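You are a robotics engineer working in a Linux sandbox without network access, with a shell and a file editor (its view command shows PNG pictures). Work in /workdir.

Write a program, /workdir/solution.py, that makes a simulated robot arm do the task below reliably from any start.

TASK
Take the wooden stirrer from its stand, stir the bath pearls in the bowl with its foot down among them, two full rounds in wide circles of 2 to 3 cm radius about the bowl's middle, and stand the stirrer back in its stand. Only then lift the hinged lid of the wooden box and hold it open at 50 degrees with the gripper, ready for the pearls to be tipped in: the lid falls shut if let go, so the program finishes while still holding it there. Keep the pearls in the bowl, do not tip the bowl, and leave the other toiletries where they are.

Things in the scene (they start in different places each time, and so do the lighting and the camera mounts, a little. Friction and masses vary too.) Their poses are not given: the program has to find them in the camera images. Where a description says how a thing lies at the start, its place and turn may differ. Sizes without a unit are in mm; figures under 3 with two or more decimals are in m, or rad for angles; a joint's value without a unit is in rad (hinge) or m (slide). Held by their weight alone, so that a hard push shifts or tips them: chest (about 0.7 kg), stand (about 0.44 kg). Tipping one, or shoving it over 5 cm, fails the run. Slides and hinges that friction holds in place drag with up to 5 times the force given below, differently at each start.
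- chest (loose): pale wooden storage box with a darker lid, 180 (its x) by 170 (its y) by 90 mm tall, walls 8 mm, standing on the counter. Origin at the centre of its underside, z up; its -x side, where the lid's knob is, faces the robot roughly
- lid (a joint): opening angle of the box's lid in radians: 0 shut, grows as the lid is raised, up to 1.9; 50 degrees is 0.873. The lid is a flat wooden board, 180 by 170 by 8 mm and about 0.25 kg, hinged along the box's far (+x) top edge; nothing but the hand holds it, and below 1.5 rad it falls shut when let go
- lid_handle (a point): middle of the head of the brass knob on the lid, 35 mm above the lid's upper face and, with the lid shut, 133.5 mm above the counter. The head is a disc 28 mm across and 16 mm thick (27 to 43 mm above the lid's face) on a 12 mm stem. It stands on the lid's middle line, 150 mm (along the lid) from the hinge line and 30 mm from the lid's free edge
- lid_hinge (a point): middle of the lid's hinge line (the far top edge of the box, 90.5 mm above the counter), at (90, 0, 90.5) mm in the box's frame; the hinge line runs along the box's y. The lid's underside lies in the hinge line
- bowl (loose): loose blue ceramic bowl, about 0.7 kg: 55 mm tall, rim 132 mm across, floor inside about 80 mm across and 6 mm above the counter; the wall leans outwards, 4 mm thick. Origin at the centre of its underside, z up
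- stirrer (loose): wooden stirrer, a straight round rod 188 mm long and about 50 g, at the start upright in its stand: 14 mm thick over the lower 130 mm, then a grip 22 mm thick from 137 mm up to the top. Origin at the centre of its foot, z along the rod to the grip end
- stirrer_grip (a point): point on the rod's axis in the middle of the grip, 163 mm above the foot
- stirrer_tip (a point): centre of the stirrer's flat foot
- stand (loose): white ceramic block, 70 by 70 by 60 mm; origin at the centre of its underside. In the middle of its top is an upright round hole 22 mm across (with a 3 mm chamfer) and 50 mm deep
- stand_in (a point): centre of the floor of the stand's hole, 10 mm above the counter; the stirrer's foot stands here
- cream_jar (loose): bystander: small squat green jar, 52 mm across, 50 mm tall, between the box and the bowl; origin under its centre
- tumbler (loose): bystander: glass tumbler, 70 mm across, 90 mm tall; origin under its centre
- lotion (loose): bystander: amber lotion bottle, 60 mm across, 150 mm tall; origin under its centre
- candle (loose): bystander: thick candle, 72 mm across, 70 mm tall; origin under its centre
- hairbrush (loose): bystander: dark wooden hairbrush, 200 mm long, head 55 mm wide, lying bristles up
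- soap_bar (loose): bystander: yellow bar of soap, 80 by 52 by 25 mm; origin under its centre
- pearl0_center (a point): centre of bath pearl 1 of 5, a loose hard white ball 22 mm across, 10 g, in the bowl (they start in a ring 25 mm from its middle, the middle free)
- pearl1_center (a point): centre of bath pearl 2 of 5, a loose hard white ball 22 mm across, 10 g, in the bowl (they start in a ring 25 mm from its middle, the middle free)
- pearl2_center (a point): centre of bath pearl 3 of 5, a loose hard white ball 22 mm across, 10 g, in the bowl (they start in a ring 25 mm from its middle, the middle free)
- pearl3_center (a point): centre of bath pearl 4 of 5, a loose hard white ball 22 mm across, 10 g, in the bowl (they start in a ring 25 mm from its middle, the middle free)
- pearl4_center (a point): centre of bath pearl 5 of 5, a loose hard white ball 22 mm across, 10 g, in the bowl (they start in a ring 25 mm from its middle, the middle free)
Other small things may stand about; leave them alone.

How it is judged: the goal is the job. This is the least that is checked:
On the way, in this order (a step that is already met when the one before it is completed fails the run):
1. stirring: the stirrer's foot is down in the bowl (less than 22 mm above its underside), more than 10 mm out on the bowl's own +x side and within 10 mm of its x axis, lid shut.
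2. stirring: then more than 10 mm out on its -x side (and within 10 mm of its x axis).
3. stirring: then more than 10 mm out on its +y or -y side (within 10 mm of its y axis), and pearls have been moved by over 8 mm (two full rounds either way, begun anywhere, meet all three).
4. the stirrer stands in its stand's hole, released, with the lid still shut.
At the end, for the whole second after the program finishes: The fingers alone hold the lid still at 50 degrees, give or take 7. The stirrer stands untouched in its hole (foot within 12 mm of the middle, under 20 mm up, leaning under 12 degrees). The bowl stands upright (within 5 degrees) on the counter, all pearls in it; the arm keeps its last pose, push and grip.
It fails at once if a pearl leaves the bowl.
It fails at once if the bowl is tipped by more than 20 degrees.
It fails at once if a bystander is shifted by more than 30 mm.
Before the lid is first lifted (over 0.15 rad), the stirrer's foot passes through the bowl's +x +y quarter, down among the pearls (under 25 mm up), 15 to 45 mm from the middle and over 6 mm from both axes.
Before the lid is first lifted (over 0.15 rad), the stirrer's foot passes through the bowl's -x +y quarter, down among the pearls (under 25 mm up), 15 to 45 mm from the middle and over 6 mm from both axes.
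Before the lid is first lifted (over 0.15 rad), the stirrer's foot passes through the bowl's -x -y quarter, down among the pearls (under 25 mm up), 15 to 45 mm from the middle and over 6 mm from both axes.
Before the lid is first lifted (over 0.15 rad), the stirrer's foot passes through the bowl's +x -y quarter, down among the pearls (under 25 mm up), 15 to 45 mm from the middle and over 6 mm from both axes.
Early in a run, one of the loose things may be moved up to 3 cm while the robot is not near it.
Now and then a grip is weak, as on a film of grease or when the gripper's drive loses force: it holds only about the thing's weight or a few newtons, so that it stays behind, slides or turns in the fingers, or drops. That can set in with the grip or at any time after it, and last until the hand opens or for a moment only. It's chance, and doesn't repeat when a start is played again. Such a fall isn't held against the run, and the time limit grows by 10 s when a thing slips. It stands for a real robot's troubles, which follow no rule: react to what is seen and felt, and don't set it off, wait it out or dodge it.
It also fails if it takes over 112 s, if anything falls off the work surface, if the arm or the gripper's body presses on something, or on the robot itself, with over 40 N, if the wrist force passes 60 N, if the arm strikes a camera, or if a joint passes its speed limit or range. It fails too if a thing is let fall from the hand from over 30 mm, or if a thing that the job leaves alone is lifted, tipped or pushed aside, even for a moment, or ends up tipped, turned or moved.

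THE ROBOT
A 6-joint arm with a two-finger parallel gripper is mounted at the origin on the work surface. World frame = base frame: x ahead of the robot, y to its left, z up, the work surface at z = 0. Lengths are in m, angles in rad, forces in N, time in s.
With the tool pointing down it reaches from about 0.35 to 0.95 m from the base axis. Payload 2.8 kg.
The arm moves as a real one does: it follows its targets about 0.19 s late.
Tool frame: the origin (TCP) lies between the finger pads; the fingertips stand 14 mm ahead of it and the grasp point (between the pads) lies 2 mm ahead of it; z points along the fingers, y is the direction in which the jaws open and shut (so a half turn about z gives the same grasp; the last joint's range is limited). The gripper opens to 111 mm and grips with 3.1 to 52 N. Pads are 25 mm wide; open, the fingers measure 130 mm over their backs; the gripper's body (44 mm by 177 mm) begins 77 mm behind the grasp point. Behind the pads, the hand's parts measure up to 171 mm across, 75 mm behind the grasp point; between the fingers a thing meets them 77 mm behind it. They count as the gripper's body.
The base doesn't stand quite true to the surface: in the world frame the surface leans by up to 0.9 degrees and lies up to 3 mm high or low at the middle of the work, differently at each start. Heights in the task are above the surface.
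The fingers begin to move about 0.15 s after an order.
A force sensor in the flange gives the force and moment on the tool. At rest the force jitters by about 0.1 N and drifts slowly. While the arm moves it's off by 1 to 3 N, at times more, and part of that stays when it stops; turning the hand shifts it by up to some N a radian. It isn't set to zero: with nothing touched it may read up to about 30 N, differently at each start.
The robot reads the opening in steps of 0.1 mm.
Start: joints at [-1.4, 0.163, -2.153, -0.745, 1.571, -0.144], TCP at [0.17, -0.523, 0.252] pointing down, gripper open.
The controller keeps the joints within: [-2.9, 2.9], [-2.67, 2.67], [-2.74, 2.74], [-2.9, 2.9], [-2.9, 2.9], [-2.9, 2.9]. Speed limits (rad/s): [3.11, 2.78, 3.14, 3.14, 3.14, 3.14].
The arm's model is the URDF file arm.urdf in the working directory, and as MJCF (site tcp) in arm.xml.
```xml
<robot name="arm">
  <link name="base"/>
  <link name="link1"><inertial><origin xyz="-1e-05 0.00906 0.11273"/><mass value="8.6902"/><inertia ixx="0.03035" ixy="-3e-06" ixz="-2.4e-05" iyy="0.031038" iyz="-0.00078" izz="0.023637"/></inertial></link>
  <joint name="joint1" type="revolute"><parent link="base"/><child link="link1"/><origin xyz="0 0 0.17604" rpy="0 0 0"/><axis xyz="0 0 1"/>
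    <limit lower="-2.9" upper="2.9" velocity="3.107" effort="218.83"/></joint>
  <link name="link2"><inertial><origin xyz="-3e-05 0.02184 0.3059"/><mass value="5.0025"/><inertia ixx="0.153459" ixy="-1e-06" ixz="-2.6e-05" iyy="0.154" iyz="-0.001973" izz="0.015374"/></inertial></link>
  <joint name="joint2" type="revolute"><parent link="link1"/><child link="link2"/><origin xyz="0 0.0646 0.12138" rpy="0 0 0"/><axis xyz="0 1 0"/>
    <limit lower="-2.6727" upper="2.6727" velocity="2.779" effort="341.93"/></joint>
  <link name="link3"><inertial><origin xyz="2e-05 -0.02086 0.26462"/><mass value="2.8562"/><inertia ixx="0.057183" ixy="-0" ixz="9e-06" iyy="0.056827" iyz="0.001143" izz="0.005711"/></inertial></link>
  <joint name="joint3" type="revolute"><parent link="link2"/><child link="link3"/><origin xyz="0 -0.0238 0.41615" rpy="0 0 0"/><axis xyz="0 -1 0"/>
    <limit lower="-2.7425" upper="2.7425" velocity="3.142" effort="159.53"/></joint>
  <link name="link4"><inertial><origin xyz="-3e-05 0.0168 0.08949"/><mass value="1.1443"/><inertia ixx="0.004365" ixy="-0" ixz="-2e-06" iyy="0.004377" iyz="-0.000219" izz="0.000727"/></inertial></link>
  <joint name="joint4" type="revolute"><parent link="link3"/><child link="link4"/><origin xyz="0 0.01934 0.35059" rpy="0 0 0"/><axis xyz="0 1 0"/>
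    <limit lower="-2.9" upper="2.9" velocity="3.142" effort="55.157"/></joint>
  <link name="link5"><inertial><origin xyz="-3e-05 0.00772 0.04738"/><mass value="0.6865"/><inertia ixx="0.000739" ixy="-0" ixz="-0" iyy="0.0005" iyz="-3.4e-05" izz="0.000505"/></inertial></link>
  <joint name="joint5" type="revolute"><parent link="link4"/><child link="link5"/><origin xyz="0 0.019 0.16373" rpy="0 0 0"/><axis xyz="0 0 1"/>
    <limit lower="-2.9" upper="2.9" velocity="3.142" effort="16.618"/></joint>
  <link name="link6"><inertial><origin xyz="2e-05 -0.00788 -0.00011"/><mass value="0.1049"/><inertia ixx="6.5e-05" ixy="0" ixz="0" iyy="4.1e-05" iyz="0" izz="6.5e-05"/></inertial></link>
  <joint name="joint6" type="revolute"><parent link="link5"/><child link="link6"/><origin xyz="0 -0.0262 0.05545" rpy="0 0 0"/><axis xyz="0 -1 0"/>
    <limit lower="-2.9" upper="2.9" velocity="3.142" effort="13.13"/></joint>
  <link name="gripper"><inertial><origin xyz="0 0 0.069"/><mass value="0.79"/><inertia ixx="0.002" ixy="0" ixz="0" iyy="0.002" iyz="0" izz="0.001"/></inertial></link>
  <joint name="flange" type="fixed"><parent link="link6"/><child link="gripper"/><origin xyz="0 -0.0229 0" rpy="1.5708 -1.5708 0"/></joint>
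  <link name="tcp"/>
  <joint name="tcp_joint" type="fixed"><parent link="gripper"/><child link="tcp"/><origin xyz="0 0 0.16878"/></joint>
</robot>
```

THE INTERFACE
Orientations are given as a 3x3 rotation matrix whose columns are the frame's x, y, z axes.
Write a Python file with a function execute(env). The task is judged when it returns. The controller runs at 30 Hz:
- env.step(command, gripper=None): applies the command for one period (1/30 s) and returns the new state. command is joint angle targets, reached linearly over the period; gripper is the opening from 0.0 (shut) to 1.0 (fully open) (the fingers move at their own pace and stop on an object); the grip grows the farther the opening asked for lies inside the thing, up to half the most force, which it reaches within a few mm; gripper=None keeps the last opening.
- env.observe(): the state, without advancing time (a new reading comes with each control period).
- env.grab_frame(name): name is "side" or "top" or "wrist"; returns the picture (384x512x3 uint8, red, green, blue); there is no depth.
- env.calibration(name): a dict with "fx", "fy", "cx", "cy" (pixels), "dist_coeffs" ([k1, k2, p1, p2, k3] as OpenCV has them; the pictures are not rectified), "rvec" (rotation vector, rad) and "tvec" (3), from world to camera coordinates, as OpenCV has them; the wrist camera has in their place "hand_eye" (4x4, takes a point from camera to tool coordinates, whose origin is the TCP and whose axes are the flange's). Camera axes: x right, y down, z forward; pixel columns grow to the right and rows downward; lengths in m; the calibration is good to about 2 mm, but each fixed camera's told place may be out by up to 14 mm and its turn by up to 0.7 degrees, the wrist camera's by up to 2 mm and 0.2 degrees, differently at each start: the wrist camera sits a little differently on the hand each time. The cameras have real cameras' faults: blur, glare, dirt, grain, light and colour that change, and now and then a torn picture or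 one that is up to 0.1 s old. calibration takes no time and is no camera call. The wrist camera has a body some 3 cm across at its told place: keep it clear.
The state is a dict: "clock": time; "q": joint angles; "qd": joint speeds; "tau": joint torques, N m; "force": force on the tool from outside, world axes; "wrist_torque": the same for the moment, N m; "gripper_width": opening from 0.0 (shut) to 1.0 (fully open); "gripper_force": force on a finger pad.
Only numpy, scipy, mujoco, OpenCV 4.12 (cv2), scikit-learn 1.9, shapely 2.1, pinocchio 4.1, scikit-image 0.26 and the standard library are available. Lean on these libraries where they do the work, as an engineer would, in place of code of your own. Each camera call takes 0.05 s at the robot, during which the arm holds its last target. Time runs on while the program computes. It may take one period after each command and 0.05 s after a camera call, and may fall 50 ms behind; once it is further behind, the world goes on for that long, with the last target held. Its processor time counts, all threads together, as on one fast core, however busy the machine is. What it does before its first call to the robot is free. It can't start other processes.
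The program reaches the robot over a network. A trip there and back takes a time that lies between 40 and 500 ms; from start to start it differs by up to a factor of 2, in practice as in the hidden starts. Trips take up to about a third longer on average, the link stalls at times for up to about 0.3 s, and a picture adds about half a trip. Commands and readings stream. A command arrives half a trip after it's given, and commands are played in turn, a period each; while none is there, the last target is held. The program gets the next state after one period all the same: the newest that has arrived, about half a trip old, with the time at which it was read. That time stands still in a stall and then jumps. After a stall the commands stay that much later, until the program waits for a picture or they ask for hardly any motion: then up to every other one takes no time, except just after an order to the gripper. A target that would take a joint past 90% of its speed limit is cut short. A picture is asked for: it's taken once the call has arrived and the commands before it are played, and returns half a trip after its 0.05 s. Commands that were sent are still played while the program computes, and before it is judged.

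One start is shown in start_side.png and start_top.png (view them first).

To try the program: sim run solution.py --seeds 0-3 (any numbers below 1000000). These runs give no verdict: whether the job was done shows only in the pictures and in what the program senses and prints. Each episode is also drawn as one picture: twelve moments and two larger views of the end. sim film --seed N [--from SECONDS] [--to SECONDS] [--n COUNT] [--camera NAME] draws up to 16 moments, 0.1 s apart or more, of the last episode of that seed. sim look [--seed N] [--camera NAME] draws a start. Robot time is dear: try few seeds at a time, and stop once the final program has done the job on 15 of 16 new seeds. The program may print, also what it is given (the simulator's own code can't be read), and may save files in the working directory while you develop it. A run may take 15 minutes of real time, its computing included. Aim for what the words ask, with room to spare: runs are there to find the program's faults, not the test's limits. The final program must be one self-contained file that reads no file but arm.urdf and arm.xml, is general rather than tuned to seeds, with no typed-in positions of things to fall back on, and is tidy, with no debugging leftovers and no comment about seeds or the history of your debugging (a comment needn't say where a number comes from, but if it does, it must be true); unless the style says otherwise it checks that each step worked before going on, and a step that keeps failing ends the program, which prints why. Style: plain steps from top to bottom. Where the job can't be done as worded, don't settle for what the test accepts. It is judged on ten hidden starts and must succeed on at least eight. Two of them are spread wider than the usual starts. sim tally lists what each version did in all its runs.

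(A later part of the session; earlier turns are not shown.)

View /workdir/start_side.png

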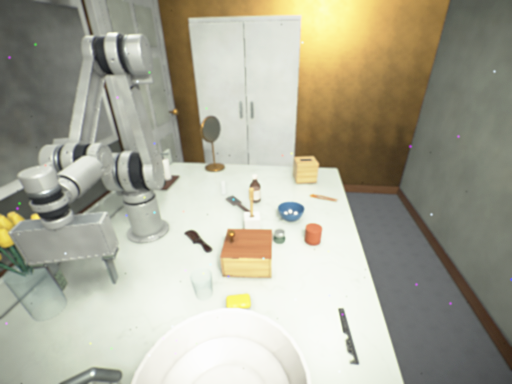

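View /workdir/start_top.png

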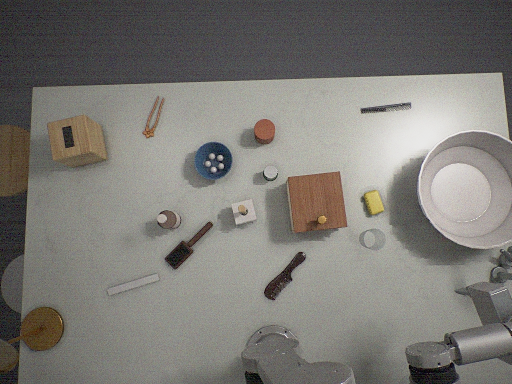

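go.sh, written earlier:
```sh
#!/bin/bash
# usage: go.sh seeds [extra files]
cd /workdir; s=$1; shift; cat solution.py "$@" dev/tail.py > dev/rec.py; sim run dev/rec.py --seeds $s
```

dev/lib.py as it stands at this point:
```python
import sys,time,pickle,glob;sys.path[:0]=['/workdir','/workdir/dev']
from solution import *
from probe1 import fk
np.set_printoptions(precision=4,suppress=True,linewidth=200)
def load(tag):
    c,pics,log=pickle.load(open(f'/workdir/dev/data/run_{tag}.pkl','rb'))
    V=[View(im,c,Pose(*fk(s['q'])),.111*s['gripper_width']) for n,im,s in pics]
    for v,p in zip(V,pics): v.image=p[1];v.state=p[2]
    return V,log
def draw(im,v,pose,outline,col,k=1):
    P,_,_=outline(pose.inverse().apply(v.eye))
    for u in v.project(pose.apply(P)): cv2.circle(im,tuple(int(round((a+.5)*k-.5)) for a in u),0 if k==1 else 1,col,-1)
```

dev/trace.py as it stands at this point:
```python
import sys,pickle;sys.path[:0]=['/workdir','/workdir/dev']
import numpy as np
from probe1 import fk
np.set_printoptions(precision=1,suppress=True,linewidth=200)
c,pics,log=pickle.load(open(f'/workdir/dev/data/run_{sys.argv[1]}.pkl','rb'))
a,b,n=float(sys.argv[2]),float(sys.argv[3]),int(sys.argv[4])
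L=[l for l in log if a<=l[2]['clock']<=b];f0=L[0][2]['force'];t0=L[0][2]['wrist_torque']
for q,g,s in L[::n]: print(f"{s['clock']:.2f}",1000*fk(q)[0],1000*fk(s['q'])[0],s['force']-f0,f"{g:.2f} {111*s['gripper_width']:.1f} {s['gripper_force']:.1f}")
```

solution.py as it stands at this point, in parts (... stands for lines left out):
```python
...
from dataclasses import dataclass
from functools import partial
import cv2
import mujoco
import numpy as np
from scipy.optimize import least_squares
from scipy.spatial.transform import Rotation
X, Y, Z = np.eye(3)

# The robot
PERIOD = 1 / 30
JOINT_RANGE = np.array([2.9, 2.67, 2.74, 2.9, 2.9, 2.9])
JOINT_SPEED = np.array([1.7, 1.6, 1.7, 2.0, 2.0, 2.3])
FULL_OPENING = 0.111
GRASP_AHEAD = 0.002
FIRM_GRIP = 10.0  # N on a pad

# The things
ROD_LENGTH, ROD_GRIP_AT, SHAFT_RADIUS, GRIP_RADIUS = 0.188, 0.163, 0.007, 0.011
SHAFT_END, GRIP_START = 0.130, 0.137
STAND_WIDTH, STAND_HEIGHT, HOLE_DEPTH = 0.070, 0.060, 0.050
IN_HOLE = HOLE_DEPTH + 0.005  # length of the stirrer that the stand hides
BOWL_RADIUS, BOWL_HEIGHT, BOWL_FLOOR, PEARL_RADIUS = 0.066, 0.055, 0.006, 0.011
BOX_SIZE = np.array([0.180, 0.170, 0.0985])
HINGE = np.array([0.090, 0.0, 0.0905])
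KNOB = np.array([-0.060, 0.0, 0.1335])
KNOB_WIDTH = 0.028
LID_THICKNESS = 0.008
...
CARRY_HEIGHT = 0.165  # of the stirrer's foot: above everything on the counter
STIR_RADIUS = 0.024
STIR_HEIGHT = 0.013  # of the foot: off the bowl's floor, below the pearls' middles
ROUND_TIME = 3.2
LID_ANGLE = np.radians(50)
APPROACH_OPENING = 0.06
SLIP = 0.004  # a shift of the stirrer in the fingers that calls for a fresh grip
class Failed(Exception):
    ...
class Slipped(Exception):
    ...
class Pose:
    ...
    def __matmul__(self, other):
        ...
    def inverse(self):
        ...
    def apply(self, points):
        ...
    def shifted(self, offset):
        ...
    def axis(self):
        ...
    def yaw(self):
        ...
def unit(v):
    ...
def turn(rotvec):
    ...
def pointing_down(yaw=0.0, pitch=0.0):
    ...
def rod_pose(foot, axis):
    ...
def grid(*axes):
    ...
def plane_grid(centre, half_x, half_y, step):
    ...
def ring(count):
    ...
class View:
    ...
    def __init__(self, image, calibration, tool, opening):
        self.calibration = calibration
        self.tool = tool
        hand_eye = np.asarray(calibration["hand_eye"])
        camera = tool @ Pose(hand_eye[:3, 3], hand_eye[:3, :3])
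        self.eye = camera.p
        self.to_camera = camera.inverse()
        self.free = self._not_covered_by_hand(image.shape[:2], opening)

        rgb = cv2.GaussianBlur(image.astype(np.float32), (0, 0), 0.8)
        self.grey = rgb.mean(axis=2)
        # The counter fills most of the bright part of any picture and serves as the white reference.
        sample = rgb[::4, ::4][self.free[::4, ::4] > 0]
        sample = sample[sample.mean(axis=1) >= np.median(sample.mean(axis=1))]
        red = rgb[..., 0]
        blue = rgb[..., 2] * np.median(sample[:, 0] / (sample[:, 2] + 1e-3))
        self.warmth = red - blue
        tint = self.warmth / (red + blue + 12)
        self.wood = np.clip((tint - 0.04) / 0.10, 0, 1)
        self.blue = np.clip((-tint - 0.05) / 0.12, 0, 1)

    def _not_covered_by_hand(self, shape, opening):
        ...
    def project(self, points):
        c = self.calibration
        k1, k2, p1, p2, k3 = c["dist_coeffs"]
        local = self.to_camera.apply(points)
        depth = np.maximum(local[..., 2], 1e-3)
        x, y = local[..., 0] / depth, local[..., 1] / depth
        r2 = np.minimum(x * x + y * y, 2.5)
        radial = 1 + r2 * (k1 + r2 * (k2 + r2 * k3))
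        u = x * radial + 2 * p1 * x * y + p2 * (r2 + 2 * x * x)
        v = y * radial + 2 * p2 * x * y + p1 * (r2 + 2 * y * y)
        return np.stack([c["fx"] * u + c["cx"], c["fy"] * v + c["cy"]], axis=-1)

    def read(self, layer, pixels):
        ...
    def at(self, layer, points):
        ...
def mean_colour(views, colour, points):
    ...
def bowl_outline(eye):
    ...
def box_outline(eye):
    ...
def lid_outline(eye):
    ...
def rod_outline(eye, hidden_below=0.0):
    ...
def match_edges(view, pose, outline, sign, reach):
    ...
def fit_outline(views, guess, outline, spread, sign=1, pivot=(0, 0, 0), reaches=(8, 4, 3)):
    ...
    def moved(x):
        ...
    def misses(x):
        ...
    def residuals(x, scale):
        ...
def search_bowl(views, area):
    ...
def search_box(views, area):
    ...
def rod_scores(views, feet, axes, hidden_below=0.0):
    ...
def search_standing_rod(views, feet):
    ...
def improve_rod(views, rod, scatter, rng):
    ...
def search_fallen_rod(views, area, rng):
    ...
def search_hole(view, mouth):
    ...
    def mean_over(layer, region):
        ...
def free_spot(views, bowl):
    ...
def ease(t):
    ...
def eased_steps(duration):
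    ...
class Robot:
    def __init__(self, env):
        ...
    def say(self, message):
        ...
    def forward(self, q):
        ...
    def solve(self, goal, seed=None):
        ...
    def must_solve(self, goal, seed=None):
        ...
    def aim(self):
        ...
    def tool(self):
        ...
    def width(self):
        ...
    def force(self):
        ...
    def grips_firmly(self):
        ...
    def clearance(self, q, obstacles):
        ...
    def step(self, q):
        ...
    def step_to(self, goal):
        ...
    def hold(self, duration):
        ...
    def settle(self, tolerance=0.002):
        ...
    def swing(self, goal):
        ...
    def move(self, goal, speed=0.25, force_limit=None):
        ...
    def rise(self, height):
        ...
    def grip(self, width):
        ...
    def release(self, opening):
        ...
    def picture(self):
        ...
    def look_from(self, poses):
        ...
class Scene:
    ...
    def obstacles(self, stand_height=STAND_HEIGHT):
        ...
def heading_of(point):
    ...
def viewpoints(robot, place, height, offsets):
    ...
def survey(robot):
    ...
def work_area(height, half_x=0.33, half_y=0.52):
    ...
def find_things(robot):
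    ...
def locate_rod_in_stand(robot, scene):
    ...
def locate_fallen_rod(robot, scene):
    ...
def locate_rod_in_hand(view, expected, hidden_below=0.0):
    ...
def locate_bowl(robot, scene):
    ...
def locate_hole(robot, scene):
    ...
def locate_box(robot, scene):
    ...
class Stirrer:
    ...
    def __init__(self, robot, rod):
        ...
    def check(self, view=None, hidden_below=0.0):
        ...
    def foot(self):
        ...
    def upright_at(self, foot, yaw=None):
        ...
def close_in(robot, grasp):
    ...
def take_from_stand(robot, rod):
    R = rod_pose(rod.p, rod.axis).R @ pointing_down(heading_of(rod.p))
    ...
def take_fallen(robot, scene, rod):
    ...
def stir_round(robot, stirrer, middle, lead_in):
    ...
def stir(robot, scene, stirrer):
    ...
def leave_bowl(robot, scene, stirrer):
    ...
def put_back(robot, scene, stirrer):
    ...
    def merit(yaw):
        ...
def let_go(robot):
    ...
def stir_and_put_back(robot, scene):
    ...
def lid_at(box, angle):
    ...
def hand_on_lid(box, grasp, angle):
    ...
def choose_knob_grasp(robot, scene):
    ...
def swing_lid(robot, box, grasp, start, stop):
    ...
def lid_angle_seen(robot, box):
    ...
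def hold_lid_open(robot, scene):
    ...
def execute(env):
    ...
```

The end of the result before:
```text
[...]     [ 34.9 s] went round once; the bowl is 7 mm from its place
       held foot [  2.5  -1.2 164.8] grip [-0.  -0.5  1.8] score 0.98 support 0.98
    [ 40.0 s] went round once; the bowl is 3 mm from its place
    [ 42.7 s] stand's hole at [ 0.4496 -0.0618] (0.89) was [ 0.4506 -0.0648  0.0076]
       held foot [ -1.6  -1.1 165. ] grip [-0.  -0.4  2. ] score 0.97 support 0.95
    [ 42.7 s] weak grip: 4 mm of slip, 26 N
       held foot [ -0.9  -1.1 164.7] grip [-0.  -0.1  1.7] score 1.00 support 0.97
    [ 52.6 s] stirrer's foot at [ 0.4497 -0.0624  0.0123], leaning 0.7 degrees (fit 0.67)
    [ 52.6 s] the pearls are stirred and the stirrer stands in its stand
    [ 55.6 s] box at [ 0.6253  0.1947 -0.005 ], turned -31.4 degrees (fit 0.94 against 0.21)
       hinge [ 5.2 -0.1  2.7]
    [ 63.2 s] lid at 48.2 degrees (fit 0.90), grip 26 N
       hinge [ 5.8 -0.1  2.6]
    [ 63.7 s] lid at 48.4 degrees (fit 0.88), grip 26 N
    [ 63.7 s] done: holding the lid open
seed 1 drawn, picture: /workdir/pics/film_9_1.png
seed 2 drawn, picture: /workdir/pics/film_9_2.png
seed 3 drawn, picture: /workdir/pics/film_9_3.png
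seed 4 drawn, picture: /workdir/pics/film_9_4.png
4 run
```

```bash
cd /workdir; ls dev/data; cat > dev/crops.py <<'E'
from lib import *
V,log=load(sys.argv[1]);ims=[]
for i,v in enumerate(V):
    if abs(v.state['gripper_width']*111-21.5)>3: continue
    a=v.image[160:310,206:286,::-1];w=(v.wood[160:310,206:286]*255).astype(np.uint8);w2=np.clip(v.warmth[160:310,206:286]*3+60,0,255).astype(np.uint8)
    im=cv2.resize(np.vstack([a,cv2.cvtColor(w,cv2.COLOR_GRAY2BGR),cv2.cvtColor(w2,cv2.COLOR_GRAY2BGR)]),None,fx=2.4,fy=2.4);cv2.putText(im,f"{i} {v.state['clock']:.1f}",(5,20),0,.6,(0,255,255));ims.append(im)
k=int(sys.argv[2]) if len(sys.argv)>2 else 0
cv2.imwrite('/workdir/dev/t.png',np.hstack(ims[k:k+10]))
E
python3 dev/crops.py 2228; sim film --seed 1 --from 86 --to 108 --n 16 --camera wrist
```

View /workdir/dev/t.png

View /workdir/pics/film_9_1.png

```text
run_2228.pkl
run_5bae.pkl
run_5cf0.pkl
run_c98b.pkl
survey_ac09.pkl
survey_acd5.pkl
survey_b076.pkl
picture: /workdir/pics/part_5_1.png
```

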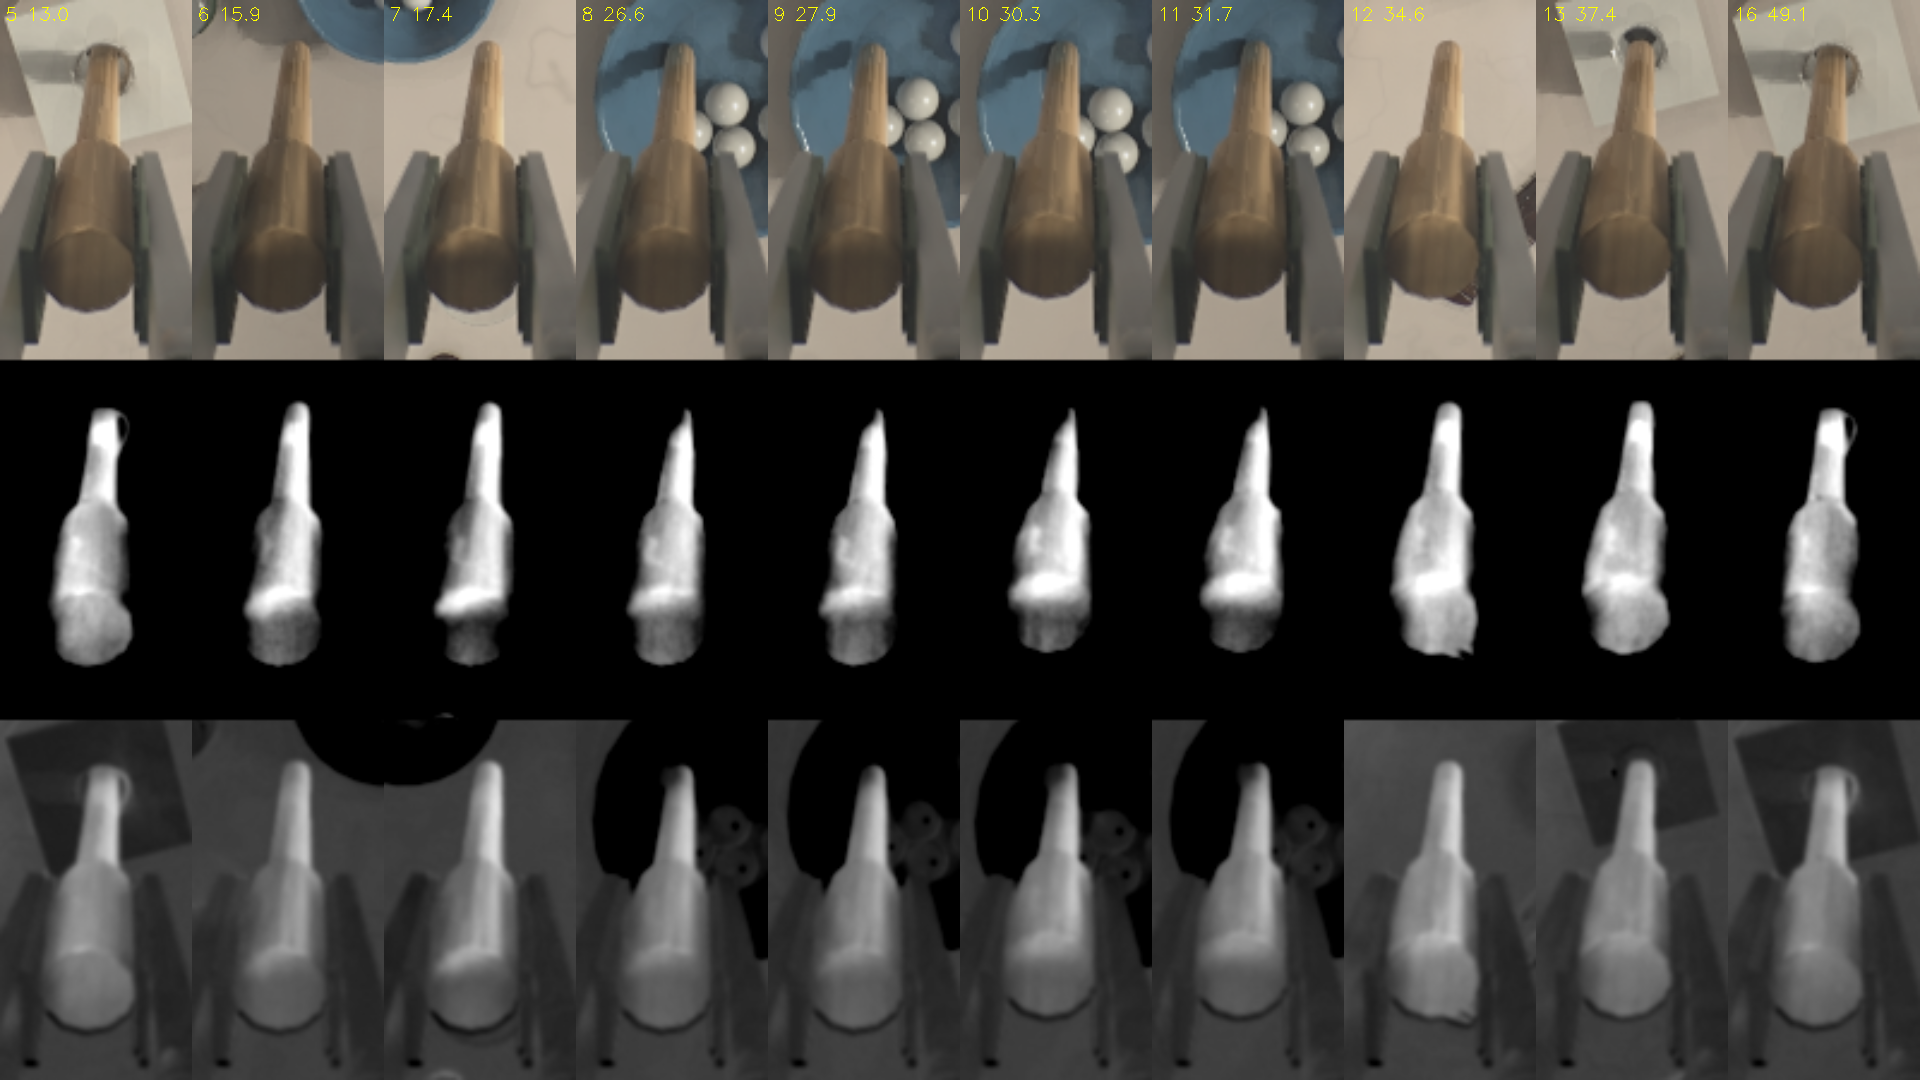

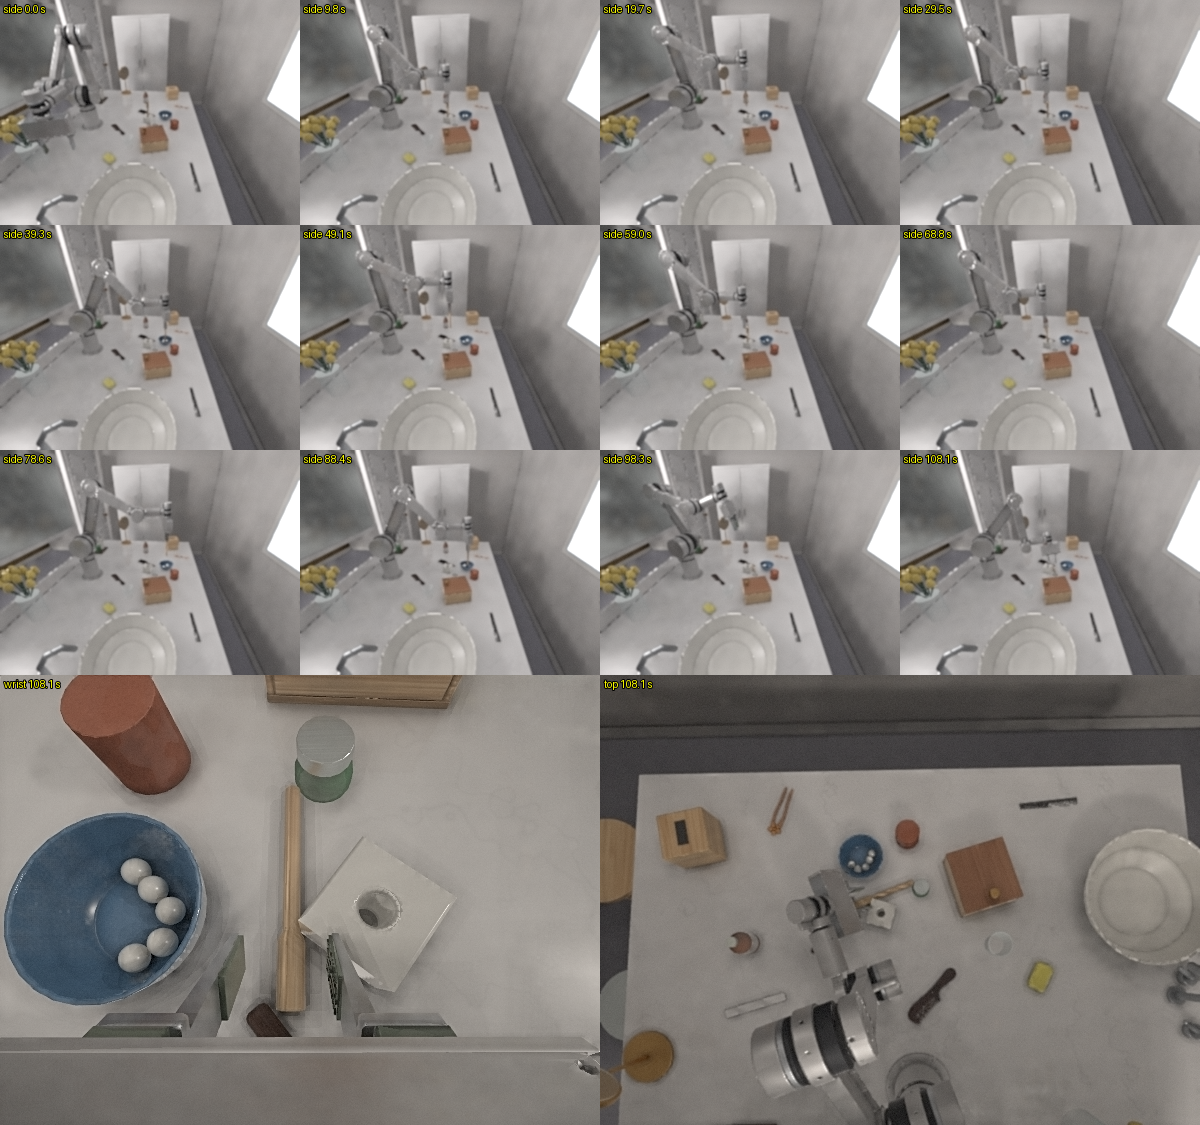

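```bash
cd /workdir; cat > dev/tail.py <<'E'

# ---- development recorder
_execute = execute
def execute(env):
    import pickle, hashlib, traceback
    tag=hashlib.md5(env.calibration('top')['tvec'].tobytes()).hexdigest()[:4]+globals().get('SUFFIX','')
    f=open(f'/workdir/dev/data/run_{tag}.rec','wb',buffering=0); pickle.dump(env.calibration('wrist'),f)
    class Rec:
        def step(s,q,g=None):
            st=env.step(q,g); f.write(pickle.dumps((np.array(q),g,st))); return st
        def observe(s): return env.observe()
        def calibration(s,n): return env.calibration(n)
        def grab_frame(s,n):
            im=env.grab_frame(n); f.write(pickle.dumps((n,im,env.observe()))); return im
    print('tag',tag)
    try: _execute(Rec())
    except Exception: print(traceback.format_exc())
E
cat > dev/rd.py <<'E'
import pickle,os
def read(tag):
    p=f'/workdir/dev/data/run_{tag}'
    if not os.path.exists(p+'.rec'): return pickle.load(open(p+'.pkl','rb'))
    f=open(p+'.rec','rb');c=pickle.load(f);pics=[];log=[]
    while True:
        try:e=pickle.load(f)
        except Exception:break
        (pics if isinstance(e[0],str) else log).append(e)
    return c,pics,log
E
sed -i "s|c,pics,log=pickle.load(open(f'/workdir/dev/data/run_{tag}.pkl','rb'))|from rd import read;c,pics,log=read(tag)|" dev/lib.py
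sed -i "s|c,pics,log=pickle.load(open(f'/workdir/dev/data/run_{sys.argv\[1\]}.pkl','rb'))|from rd import read;c,pics,log=read(sys.argv[1])|" dev/sheet.py dev/trace.py
cat > dev/cal.py <<'E'

SUFFIX='cal'
def execute(env):
    robot=Robot(env);scene=find_things(robot);locate_box(robot,scene);c=scene.box.apply(.0985*Z)
    he=np.asarray(robot.calibration['hand_eye'])
    for yaw,pitch,dist in [(0,.3,.42),(1.2,0.1,.33),(2.2,.2,.33),(-1.2,0.1,.33),(-2.2,.2,.33),(0,-.35,.36),(0,-.7,.40),(0,.3,.31)]:
        R=pointing_down(yaw,pitch);eye=c-dist*(R@he[:3,:3]@unit(np.array([0,-.25,1])));p=Pose(eye-R@he[:3,3],R)
        if p.p[2]<.235: p=p.shifted((.235-p.p[2])*Z)
        if robot.solve(p) is None: print('skip');continue
        robot.swing(p);robot.hold(.4);robot.picture()
    robot.opening=0
    t=Pose(scene.box.apply([.02,0,.0985+.014]),pointing_down(scene.box.yaw));robot.swing(t.shifted(.12*Z));robot.move(t.shifted(.009*Z));robot.hold(.8);f=robot.force
    for k in range(120):
        robot.step_to(t.shifted((.009-k*.00012)*Z))
        if (robot.force-f)[2]>3: print('touch at',1000*(robot.tool.p-t.p));break
    robot.move(t.shifted(.05*Z))
E
dev/go.sh 2-3 dev/cal.py
```

```text
seed 2: ran (33.74 s, 0.27 s of it while the program computed)
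  peaks (forces smoothed over 0.04 s; joint_speed as a share of its limit): {'wrist_N': 10.87, 'joint_speed': 0.72}
  printed:
    tag 2228cal
    [  5.2 s] bowl at [ 0.66 -0.2 ] (0.80), box at [0.5  0.18] (0.82), stirrer at [0.49 0.  ] (0.64)
    [  8.7 s] box at [ 0.5129  0.1923 -0.0038], turned -10.3 degrees (fit 1.00 against 0.24)
    touch at [0.0232586  0.00583026 4.55048693]
seed 3: ran (29.07 s, 0.32 s of it while the program computed)
  peaks (forces smoothed over 0.04 s; joint_speed as a share of its limit): {'wrist_N': 8.92, 'joint_speed': 0.72}
  printed:
    tag c98bcal
    [  4.8 s] bowl at [0.57 0.2 ] (0.79), box at [ 0.59 -0.22] (0.80), stirrer at [ 0.44 -0.  ] (0.68)
    [  8.2 s] box at [ 0.59   -0.2349 -0.0069], turned 3.1 degrees (fit 1.00 against 0.27)
    skip
    touch at [-0.11642363  0.0674317   4.7510613 ]
seed 2 drawn, picture: /workdir/pics/film_11_2.png
seed 3 drawn, picture: /workdir/pics/film_11_3.png
2 run
```

```bash
cd /workdir; cat > dev/t.py <<'E'
from lib import *
import copy
for tag,box in (('2228cal',Pose(np.array([0.5129,0.1923,-0.0038]),turn(np.radians(-10.3)*Z))),('c98bcal',Pose(np.array([0.59,-0.2349,-0.0069]),turn(np.radians(3.1)*Z)))):
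    V,log=load(tag);V=V[3:];c0=V[0].calibration;print(c0)
    he=np.asarray(c0['hand_eye']);H=Pose(he[:3,3],he[:3,:3])
    def setup(x):
        c=dict(c0);c['fx']=c0['fx']*(1+x[12]);c['fy']=c0['fy']*(1+x[13]);c['dist_coeffs']=c0['dist_coeffs']+[x[14],0,0,0,0]
        for v in V:
            cam=v.tool@Pose(H.p+x[6:9],H.R@turn(x[9:12]));v.calibration=c;v.to_camera=cam.inverse();v.eye=cam.p
        return box@Pose(x[:3],turn(x[3:6]))
    for free in ([0,1,2,3,4,5],list(range(12)),list(range(14)),list(range(15))):
        x=np.zeros(15)
        for reach in (8,4,3):
            b=setup(x);M=[match_edges(v,b,box_outline,1,reach) for v in V]
            def res(y):
                x[free]=y;b=setup(x)
                return np.concatenate([((v.project(b.apply(p))-e)*n).sum(1) for v,(p,e,n,_) in zip(V,M)])
            r=least_squares(res,x[free],loss='cauchy',f_scale=.5,x_scale=.003);x[free]=r.x
        print(len(free),'box',(1000*x[:6]).round(1),'he',(1000*x[6:12]).round(1),'f',x[12:],'med',np.median(abs(r.fun)).round(3))
E
python3 dev/t.py
```

```text
{'fx': 266.9866666666667, 'fy': 270.7733333333333, 'cx': 255.5, 'cy': 191.5, 'dist_coeffs': array([-0.0428, -0.001 ,  0.    ,  0.    ,  0.    ]), 'hand_eye': array([[ 0.0003, -0.9587, -0.2843,  0.0807],
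       [ 1.    ,  0.0003, -0.0001,  0.0072],
       [ 0.0002, -0.2843,  0.9587, -0.1481],
       [ 0.    ,  0.    ,  0.    ,  1.    ]])}
6 box [-1.7  0.7  0.9  6.2 28.1  0.3] he [0. 0. 0. 0. 0. 0.] f [0. 0. 0.] med 0.511
12 box [ 1.5  2.   5.  12.3 -2.2 -4.1] he [ 3.   2.4 -5.2 -2.7 -7.6  3.1] f [0. 0. 0.] med 0.167
14 box [ 1.6  2.   4.7 11.8 -2.6 -4. ] he [ 1.8  2.3  0.2 -3.6 -7.4  3. ] f [-0.0156 -0.0163  0.    ] med 0.16
15 box [ 1.6  2.   4.7 12.  -2.7 -4.1] he [ 1.8  2.3  0.4 -3.6 -7.4  3.1] f [-0.0155 -0.016  -0.0022] med 0.156
{'fx': 266.9866666666667, 'fy': 270.7733333333333, 'cx': 255.5, 'cy': 191.5, 'dist_coeffs': array([-0.0428, -0.001 ,  0.    ,  0.    ,  0.    ]), 'hand_eye': array([[ 0.0003, -0.9587, -0.2843,  0.0807],
       [ 1.    ,  0.0003, -0.0001,  0.0072],
       [ 0.0002, -0.2843,  0.9587, -0.1481],
       [ 0.    ,  0.    ,  0.    ,  1.    ]])}
6 box [ 0.3  0.2 -0.2  3.7 -3.4  0.3] he [0. 0. 0. 0. 0. 0.] f [0. 0. 0.] med 0.437
12 box [  1.3  -0.4   1.5   2.1 -15.5  -7.4] he [-1.9  2.2 -2.2  6.1 -5.2  6.5] f [0. 0. 0.] med 0.228
14 box [  1.3  -0.2   1.5   4.1 -15.4  -7.2] he [-2.9  1.6  2.8  5.  -3.5  6.4] f [-0.0161 -0.0157  0.    ] med 0.208
15 box [  1.3  -0.3   1.5   3.7 -14.9  -7.6] he [-2.8  1.8  2.4  5.  -4.1  6.7] f [-0.0154 -0.0156  0.0036] med 0.209
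```

```bash
cd /workdir; cat > dev/t.py <<'E'
from lib import *
import pickle
sets={}
for k,f in enumerate(sorted(glob.glob('dev/data/survey*'))):
    c,fx,log=pickle.load(open(f,'rb'));sets[f[-8:-4]]=[View(im,c['wrist'],Pose(*fk(q)),.111) for im,q in log]
for tag in ('5cf0','2228','c98b','5bae'):
    V=load(tag)[0];sets[tag]=[v for v in V[:-3] if v.tool.p[2]>.24]
for tag in ('2228','c98b'): sets[tag+'cal']=load(tag+'cal')[0]
for tag,V in sets.items():
    c0=V[0].calibration;he=np.asarray(c0['hand_eye']);H=Pose(he[:3,3],he[:3,:3])
    r,_=search_box(V[:3],work_area(.0985))
    box=max((fit_outline(V,Pose(r.p,R),box_outline,(.02,.02,.005,.004,.004,.2)) for R in (r.R,turn(np.copysign(np.pi/2,-r.yaw)*Z)@r.R)),key=lambda f:sum(fit_outline([v],f[0],box_outline,(1e-5,)*6)[1] for v in V))[0]
    def setup(x):
        c=dict(c0);c['fx']=c0['fx']*(1+x[12]);c['fy']=c0['fy']*(1+x[12])
        for v in V:
            cam=v.tool@Pose(H.p+x[6:9],H.R@turn(x[9:12]));v.calibration=c;v.to_camera=cam.inverse();v.eye=cam.p
        return box@Pose(x[:3],turn(x[3:6]))
    x=np.zeros(13);sig=np.array([1,1,1,.01,.01,1,.0015,.0015,.001,.005,.005,.005,.05])
    for reach in (8,4,3):
        b=setup(x);M=[match_edges(v,b,box_outline,1,reach) for v in V]
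        def res(x):
            b=setup(x);m=np.concatenate([((v.project(b.apply(p))-e)*n).sum(1) for v,(p,e,n,_) in zip(V,M) if len(p)])
            return np.r_[np.sign(m)*.5*np.sqrt(np.log1p((m/.5)**2)),2*x/sig]
        r=least_squares(res,x,x_scale=.003);x=r.x
    b=setup(x);print(tag,len(V),'z',(1000*b.p[2]).round(1),'he',(1000*x[6:12]).round(1),'f',x[12:],'med',np.median(abs(r.fun)).round(3))
E
python3 dev/t.py
```

```text
ac09 6 z -3.7 he [ 0.3 -0.  -0.1 -0.7 -2.9  6.3] f [0.003] med 0.348
acd5 6 z -2.5 he [ 0.1  0.  -0.1  1.1  0.2  5.2] f [-0.0073] med 0.264
b076 6 z -4.2 he [ 0.2 -0.   0.  -0.5 -2.1  5.9] f [-0.013] med 0.243
5cf0 13 z -3.8 he [ 1.   1.1  0.2  7.6 -3.5  8.3] f [0.009] med 0.333
2228 16 z -0.7 he [ 1.1 -0.7 -0.7  4.2 -4.1  3.8] f [-0.0089] med 0.257
c98b 11 z -2.6 he [ 0.6  0.5 -0.1  1.2 -5.5  4.1] f [-0.0088] med 0.207
5bae 13 z 1.7 he [-0.2  0.2 -0.   2.7 -2.9  4.1] f [-0.013] med 0.237
2228cal 13 z 0.7 he [ 0.8  0.5 -0.1 -0.2 -2.7  4.6] f [-0.0143] med 0.203
c98bcal 12 z -6.0 he [-0.3  2.3 -0.5  0.5 -5.5  5.4] f [-0.0025] med 0.279
```

```bash
cd /workdir; cat > dev/t.py <<'E'
from lib import *
def tint(v):
    rgb=cv2.GaussianBlur(v.image.astype(np.float32),(0,0),.8);red=rgb[...,0];return v.warmth/(2*red-v.warmth+12)
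for tag in ('5cf0','2228','c98b','5bae'):
    V,_=load(tag);b,_=search_box(V[:3],work_area(.0985));P=b.apply(plane_grid(np.array([0,0,.0985]),.06,.06,.01))
    print(tag,'lid',[np.median(v.at(tint(v),P)[0]).round(3) for v in V[:3]])
    H=[v for v in V if abs(v.state['gripper_width']*111-21.5)<3]
    print('  shaft',[np.median(tint(v)[185:210,246:252]).round(2).item() for v in H])
    print('  counter',[np.percentile(tint(v)[(v.free>0)&(abs(tint(v))<.06)],[5,95]).round(3).tolist() for v in V[:5]])
V,_=load('5bae');ims=[]
for v in V:
    if abs(v.tool.p[2]-.255)<.003:
        a=v.image[120:240,150:370,::-1];w2=np.clip(v.warmth[120:240,150:370]*2+60,0,255).astype(np.uint8);ims.append(cv2.resize(np.vstack([a,cv2.cvtColor(w2,cv2.COLOR_GRAY2BGR)]),None,fx=2,fy=2))
cv2.imwrite('dev/t.png',np.hstack(ims[-4:]))
E
python3 dev/t.py
```

View /workdir/dev/t.png

```text
5cf0 lid [np.float32(0.256), np.float32(0.265), np.float32(0.246)]
  shaft [0.1899999976158142, 0.1899999976158142, 0.18000000715255737, 0.18000000715255737, 0.1899999976158142, 0.18000000715255737, 0.18000000715255737, 0.1899999976158142]
  counter [[-0.033, 0.031], [-0.022, 0.038], [-0.033, 0.026], [-0.03, 0.033], [-0.014, 0.029]]
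2228 lid [np.float32(0.191), np.float32(0.196), np.float32(0.194)]
  shaft [0.14000000059604645, 0.14000000059604645, 0.15000000596046448, 0.12999999523162842, 0.12999999523162842, 0.11999999731779099, 0.12999999523162842, 0.14000000059604645, 0.14000000059604645, 0.14000000059604645, 0.14000000059604645, 0.1599999964237213, 0.12999999523162842, 0.12999999523162842, 0.14000000059604645, 0.14000000059604645]
  counter [[-0.046, 0.007], [-0.039, 0.015], [-0.029, 0.013], [-0.034, 0.021], [-0.024, 0.014]]
c98b lid [np.float32(0.219), np.float32(0.188), np.float32(0.167)]
  shaft [0.17000000178813934, 0.17000000178813934, 0.17000000178813934, 0.17000000178813934, 0.1599999964237213, 0.17000000178813934, 0.17000000178813934]
  counter [[-0.008, 0.028], [-0.005, 0.021], [-0.005, 0.016], [-0.008, 0.017], [-0.005, 0.018]]
5bae lid [np.float32(0.234), np.float32(0.217), np.float32(0.216)]
  shaft [0.18000000715255737, 0.18000000715255737, 0.18000000715255737, 0.18000000715255737, 0.18000000715255737, 0.17000000178813934, 0.18000000715255737, 0.18000000715255737]
  counter [[-0.034, 0.012], [-0.015, 0.016], [-0.023, 0.02], [-0.019, 0.013], [-0.016, 0.011]]
```

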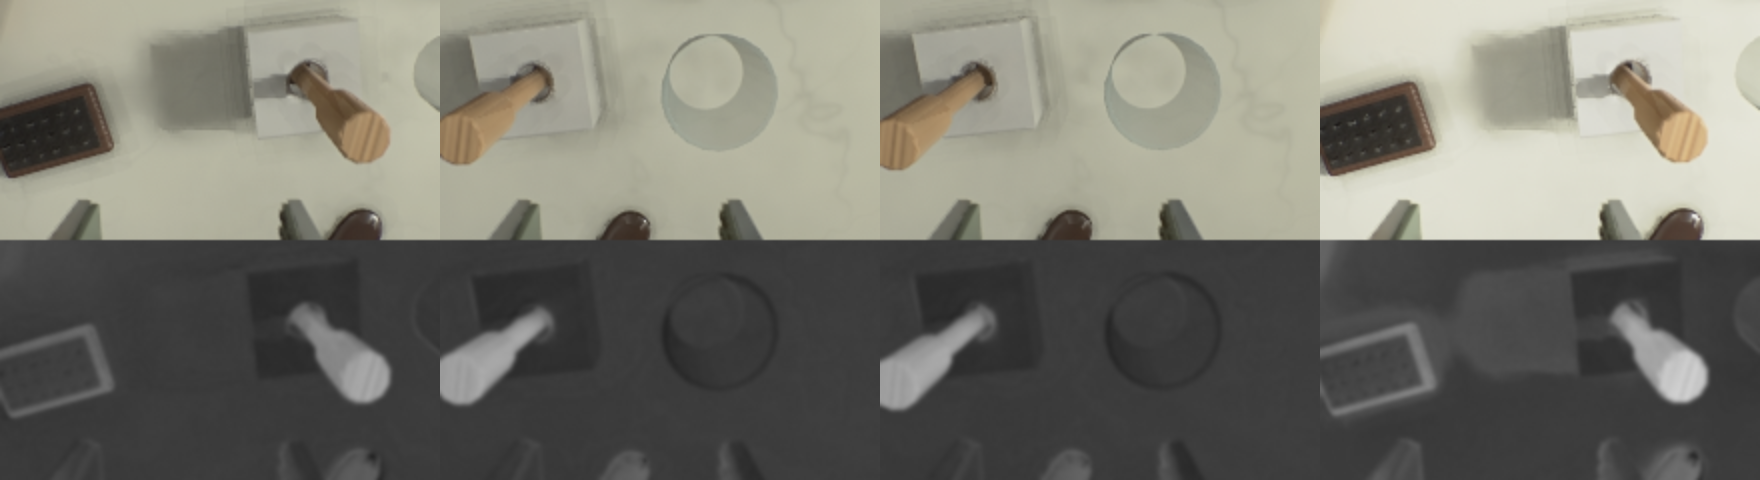

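```bash
cd /workdir; python3 - <<'E'
s=open('solution.py').read()
def rep(a,b):
    global s
    assert s.count(a)==1,a
    s=s.replace(a,b)
rep("FIRM_GRIP = 10.0  # N on a pad\n","""FIRM_GRIP = 10.0  # N on a pad
# Corrections to the wrist camera's calibration, from fits of the box seen from many poses
FOCAL_SCALE = 0.986
CAMERA_TWIST = np.array([0.0015, -0.0035, 0.005])
""")
rep("Pose(hand_eye[:3, 3], hand_eye[:3, :3])\n","Pose(hand_eye[:3, 3], hand_eye[:3, :3] @ turn(CAMERA_TWIST))\n")
rep('''np.stack([c["fx"] * u + c["cx"], c["fy"] * v + c["cy"]], axis=-1)''','''FOCAL_SCALE * np.stack([c["fx"] * u, c["fy"] * v], axis=-1) + (c["cx"], c["cy"])''')
rep("(tint - 0.04) / 0.10","(tint - 0.03) / 0.07")
rep("(-tint - 0.05) / 0.12","(-tint - 0.05) / 0.10")
open('solution.py','w').write(s)
E
cat > dev/t.py <<'E'
from lib import *
ims=[]
for tag in ('5cf0','2228','c98b','5bae'):
    V,_=load(tag);r0,s=search_standing_rod(V[:3],work_area(.01,.24,.4));print(tag,r0.p,s)
    L=[v for v in V if abs(v.tool.p[2]-.255)<.003]
    for views in zip(L[::2],L[1::2]):
        g,sc=search_standing_rod(views,plane_grid(r0.p,.045,.045,.003));o=partial(rod_outline,hidden_below=IN_HOLE)
        for reaches in ((14,8,4,3),(8,4,3),(8,6,4,4,3)):
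            r,s=fit_outline(views,g,o,(0.02, 0.02, 0.01, 0.15, 0.15, 0.001), pivot=ROD_GRIP_AT * Z, reaches=reaches);print('  ',r.p,r.axis.round(3),round(s,2),end='')
        print([abs(v.state['qd']).max().round(3).item() for v in views])
    for v in views:
        im=cv2.resize(v.image[...,::-1],None,fx=4,fy=4);draw(im,v,r,o,(255,0,0),4);u=(4*v.project(r.apply(.13*Z))).astype(int);ims.append(im[u[1]-200:u[1]+200,u[0]-200:u[0]+200])
cv2.imwrite('dev/t.png',np.vstack([np.hstack(ims[:4]),np.hstack(ims[4:])]))
E
python3 dev/t.py
```

View /workdir/dev/t.png

```text
5cf0 [ 0.45 -0.05  0.01] 0.8540507952372233
   [ 0.4499 -0.0538  0.0115] [-0.004 -0.006  1.   ] 0.93   [ 0.4499 -0.0538  0.0115] [-0.004 -0.006  1.   ] 0.93   [ 0.4499 -0.0538  0.0115] [-0.004 -0.006  1.   ] 0.93[0.003, 0.004]
   [ 0.4515 -0.0556  0.0113] [ 0.045 -0.004  0.999] 0.92   [ 0.4515 -0.0556  0.0113] [ 0.045 -0.004  0.999] 0.92   [ 0.4515 -0.0557  0.0113] [ 0.045 -0.004  0.999] 0.92[0.005, 0.005]
2228 [0.49 0.   0.01] 0.6928067207336426
   [0.4921 0.0038 0.0074] [-0.008 -0.007  1.   ] 0.9   [0.4921 0.0038 0.0074] [-0.008 -0.007  1.   ] 0.9   [0.4921 0.0038 0.0074] [-0.008 -0.007  1.   ] 0.9[0.001, 0.004]
   [0.4927 0.0039 0.0096] [-0.005 -0.006  1.   ] 0.87   [0.4927 0.0038 0.0096] [-0.005 -0.006  1.   ] 0.87   [0.4927 0.0039 0.0096] [-0.005 -0.006  1.   ] 0.87[0.003, 0.004]
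   [0.4958 0.0047 0.0065] [-0.009 -0.006  1.   ] 0.86   [0.4958 0.0047 0.0065] [-0.009 -0.006  1.   ] 0.87   [0.4958 0.0047 0.0065] [-0.009 -0.006  1.   ] 0.86[0.002, 0.004]
c98b [ 0.44  -0.005  0.01 ] 0.7398694356282552
   [ 0.4456 -0.0064  0.0059] [-0.022 -0.004  1.   ] 0.89   [ 0.4456 -0.0064  0.0059] [-0.022 -0.004  1.   ] 0.89   [ 0.4456 -0.0064  0.0059] [-0.022 -0.004  1.   ] 0.89[0.003, 0.005]
   [ 0.4444 -0.0069  0.0053] [-0.018 -0.002  1.   ] 0.9   [ 0.4444 -0.0069  0.0053] [-0.018 -0.002  1.   ] 0.9   [ 0.4444 -0.0069  0.0052] [-0.018 -0.002  1.   ] 0.9[0.003, 0.006]
5bae [ 0.455 -0.06   0.01 ] 0.8814333279927572
   [ 0.4529 -0.0628  0.0109] [0.006 0.005 1.   ] 0.9   [ 0.4529 -0.0628  0.0109] [0.006 0.005 1.   ] 0.9   [ 0.4528 -0.0627  0.0109] [0.007 0.005 1.   ] 0.89[0.006, 0.005]
   [ 0.4528 -0.0636  0.0104] [0.005 0.007 1.   ] 0.85   [ 0.4528 -0.0636  0.0104] [0.005 0.007 1.   ] 0.85   [ 0.4529 -0.0636  0.0104] [0.005 0.007 1.   ] 0.85[0.004, 0.006]
   [ 0.4522 -0.0613  0.0141] [0.002 0.009 1.   ] 0.73   [ 0.4521 -0.0613  0.0141] [0.002 0.009 1.   ] 0.74   [ 0.4522 -0.0613  0.0141] [0.002 0.009 1.   ] 0.73[0.003, 0.004]
```

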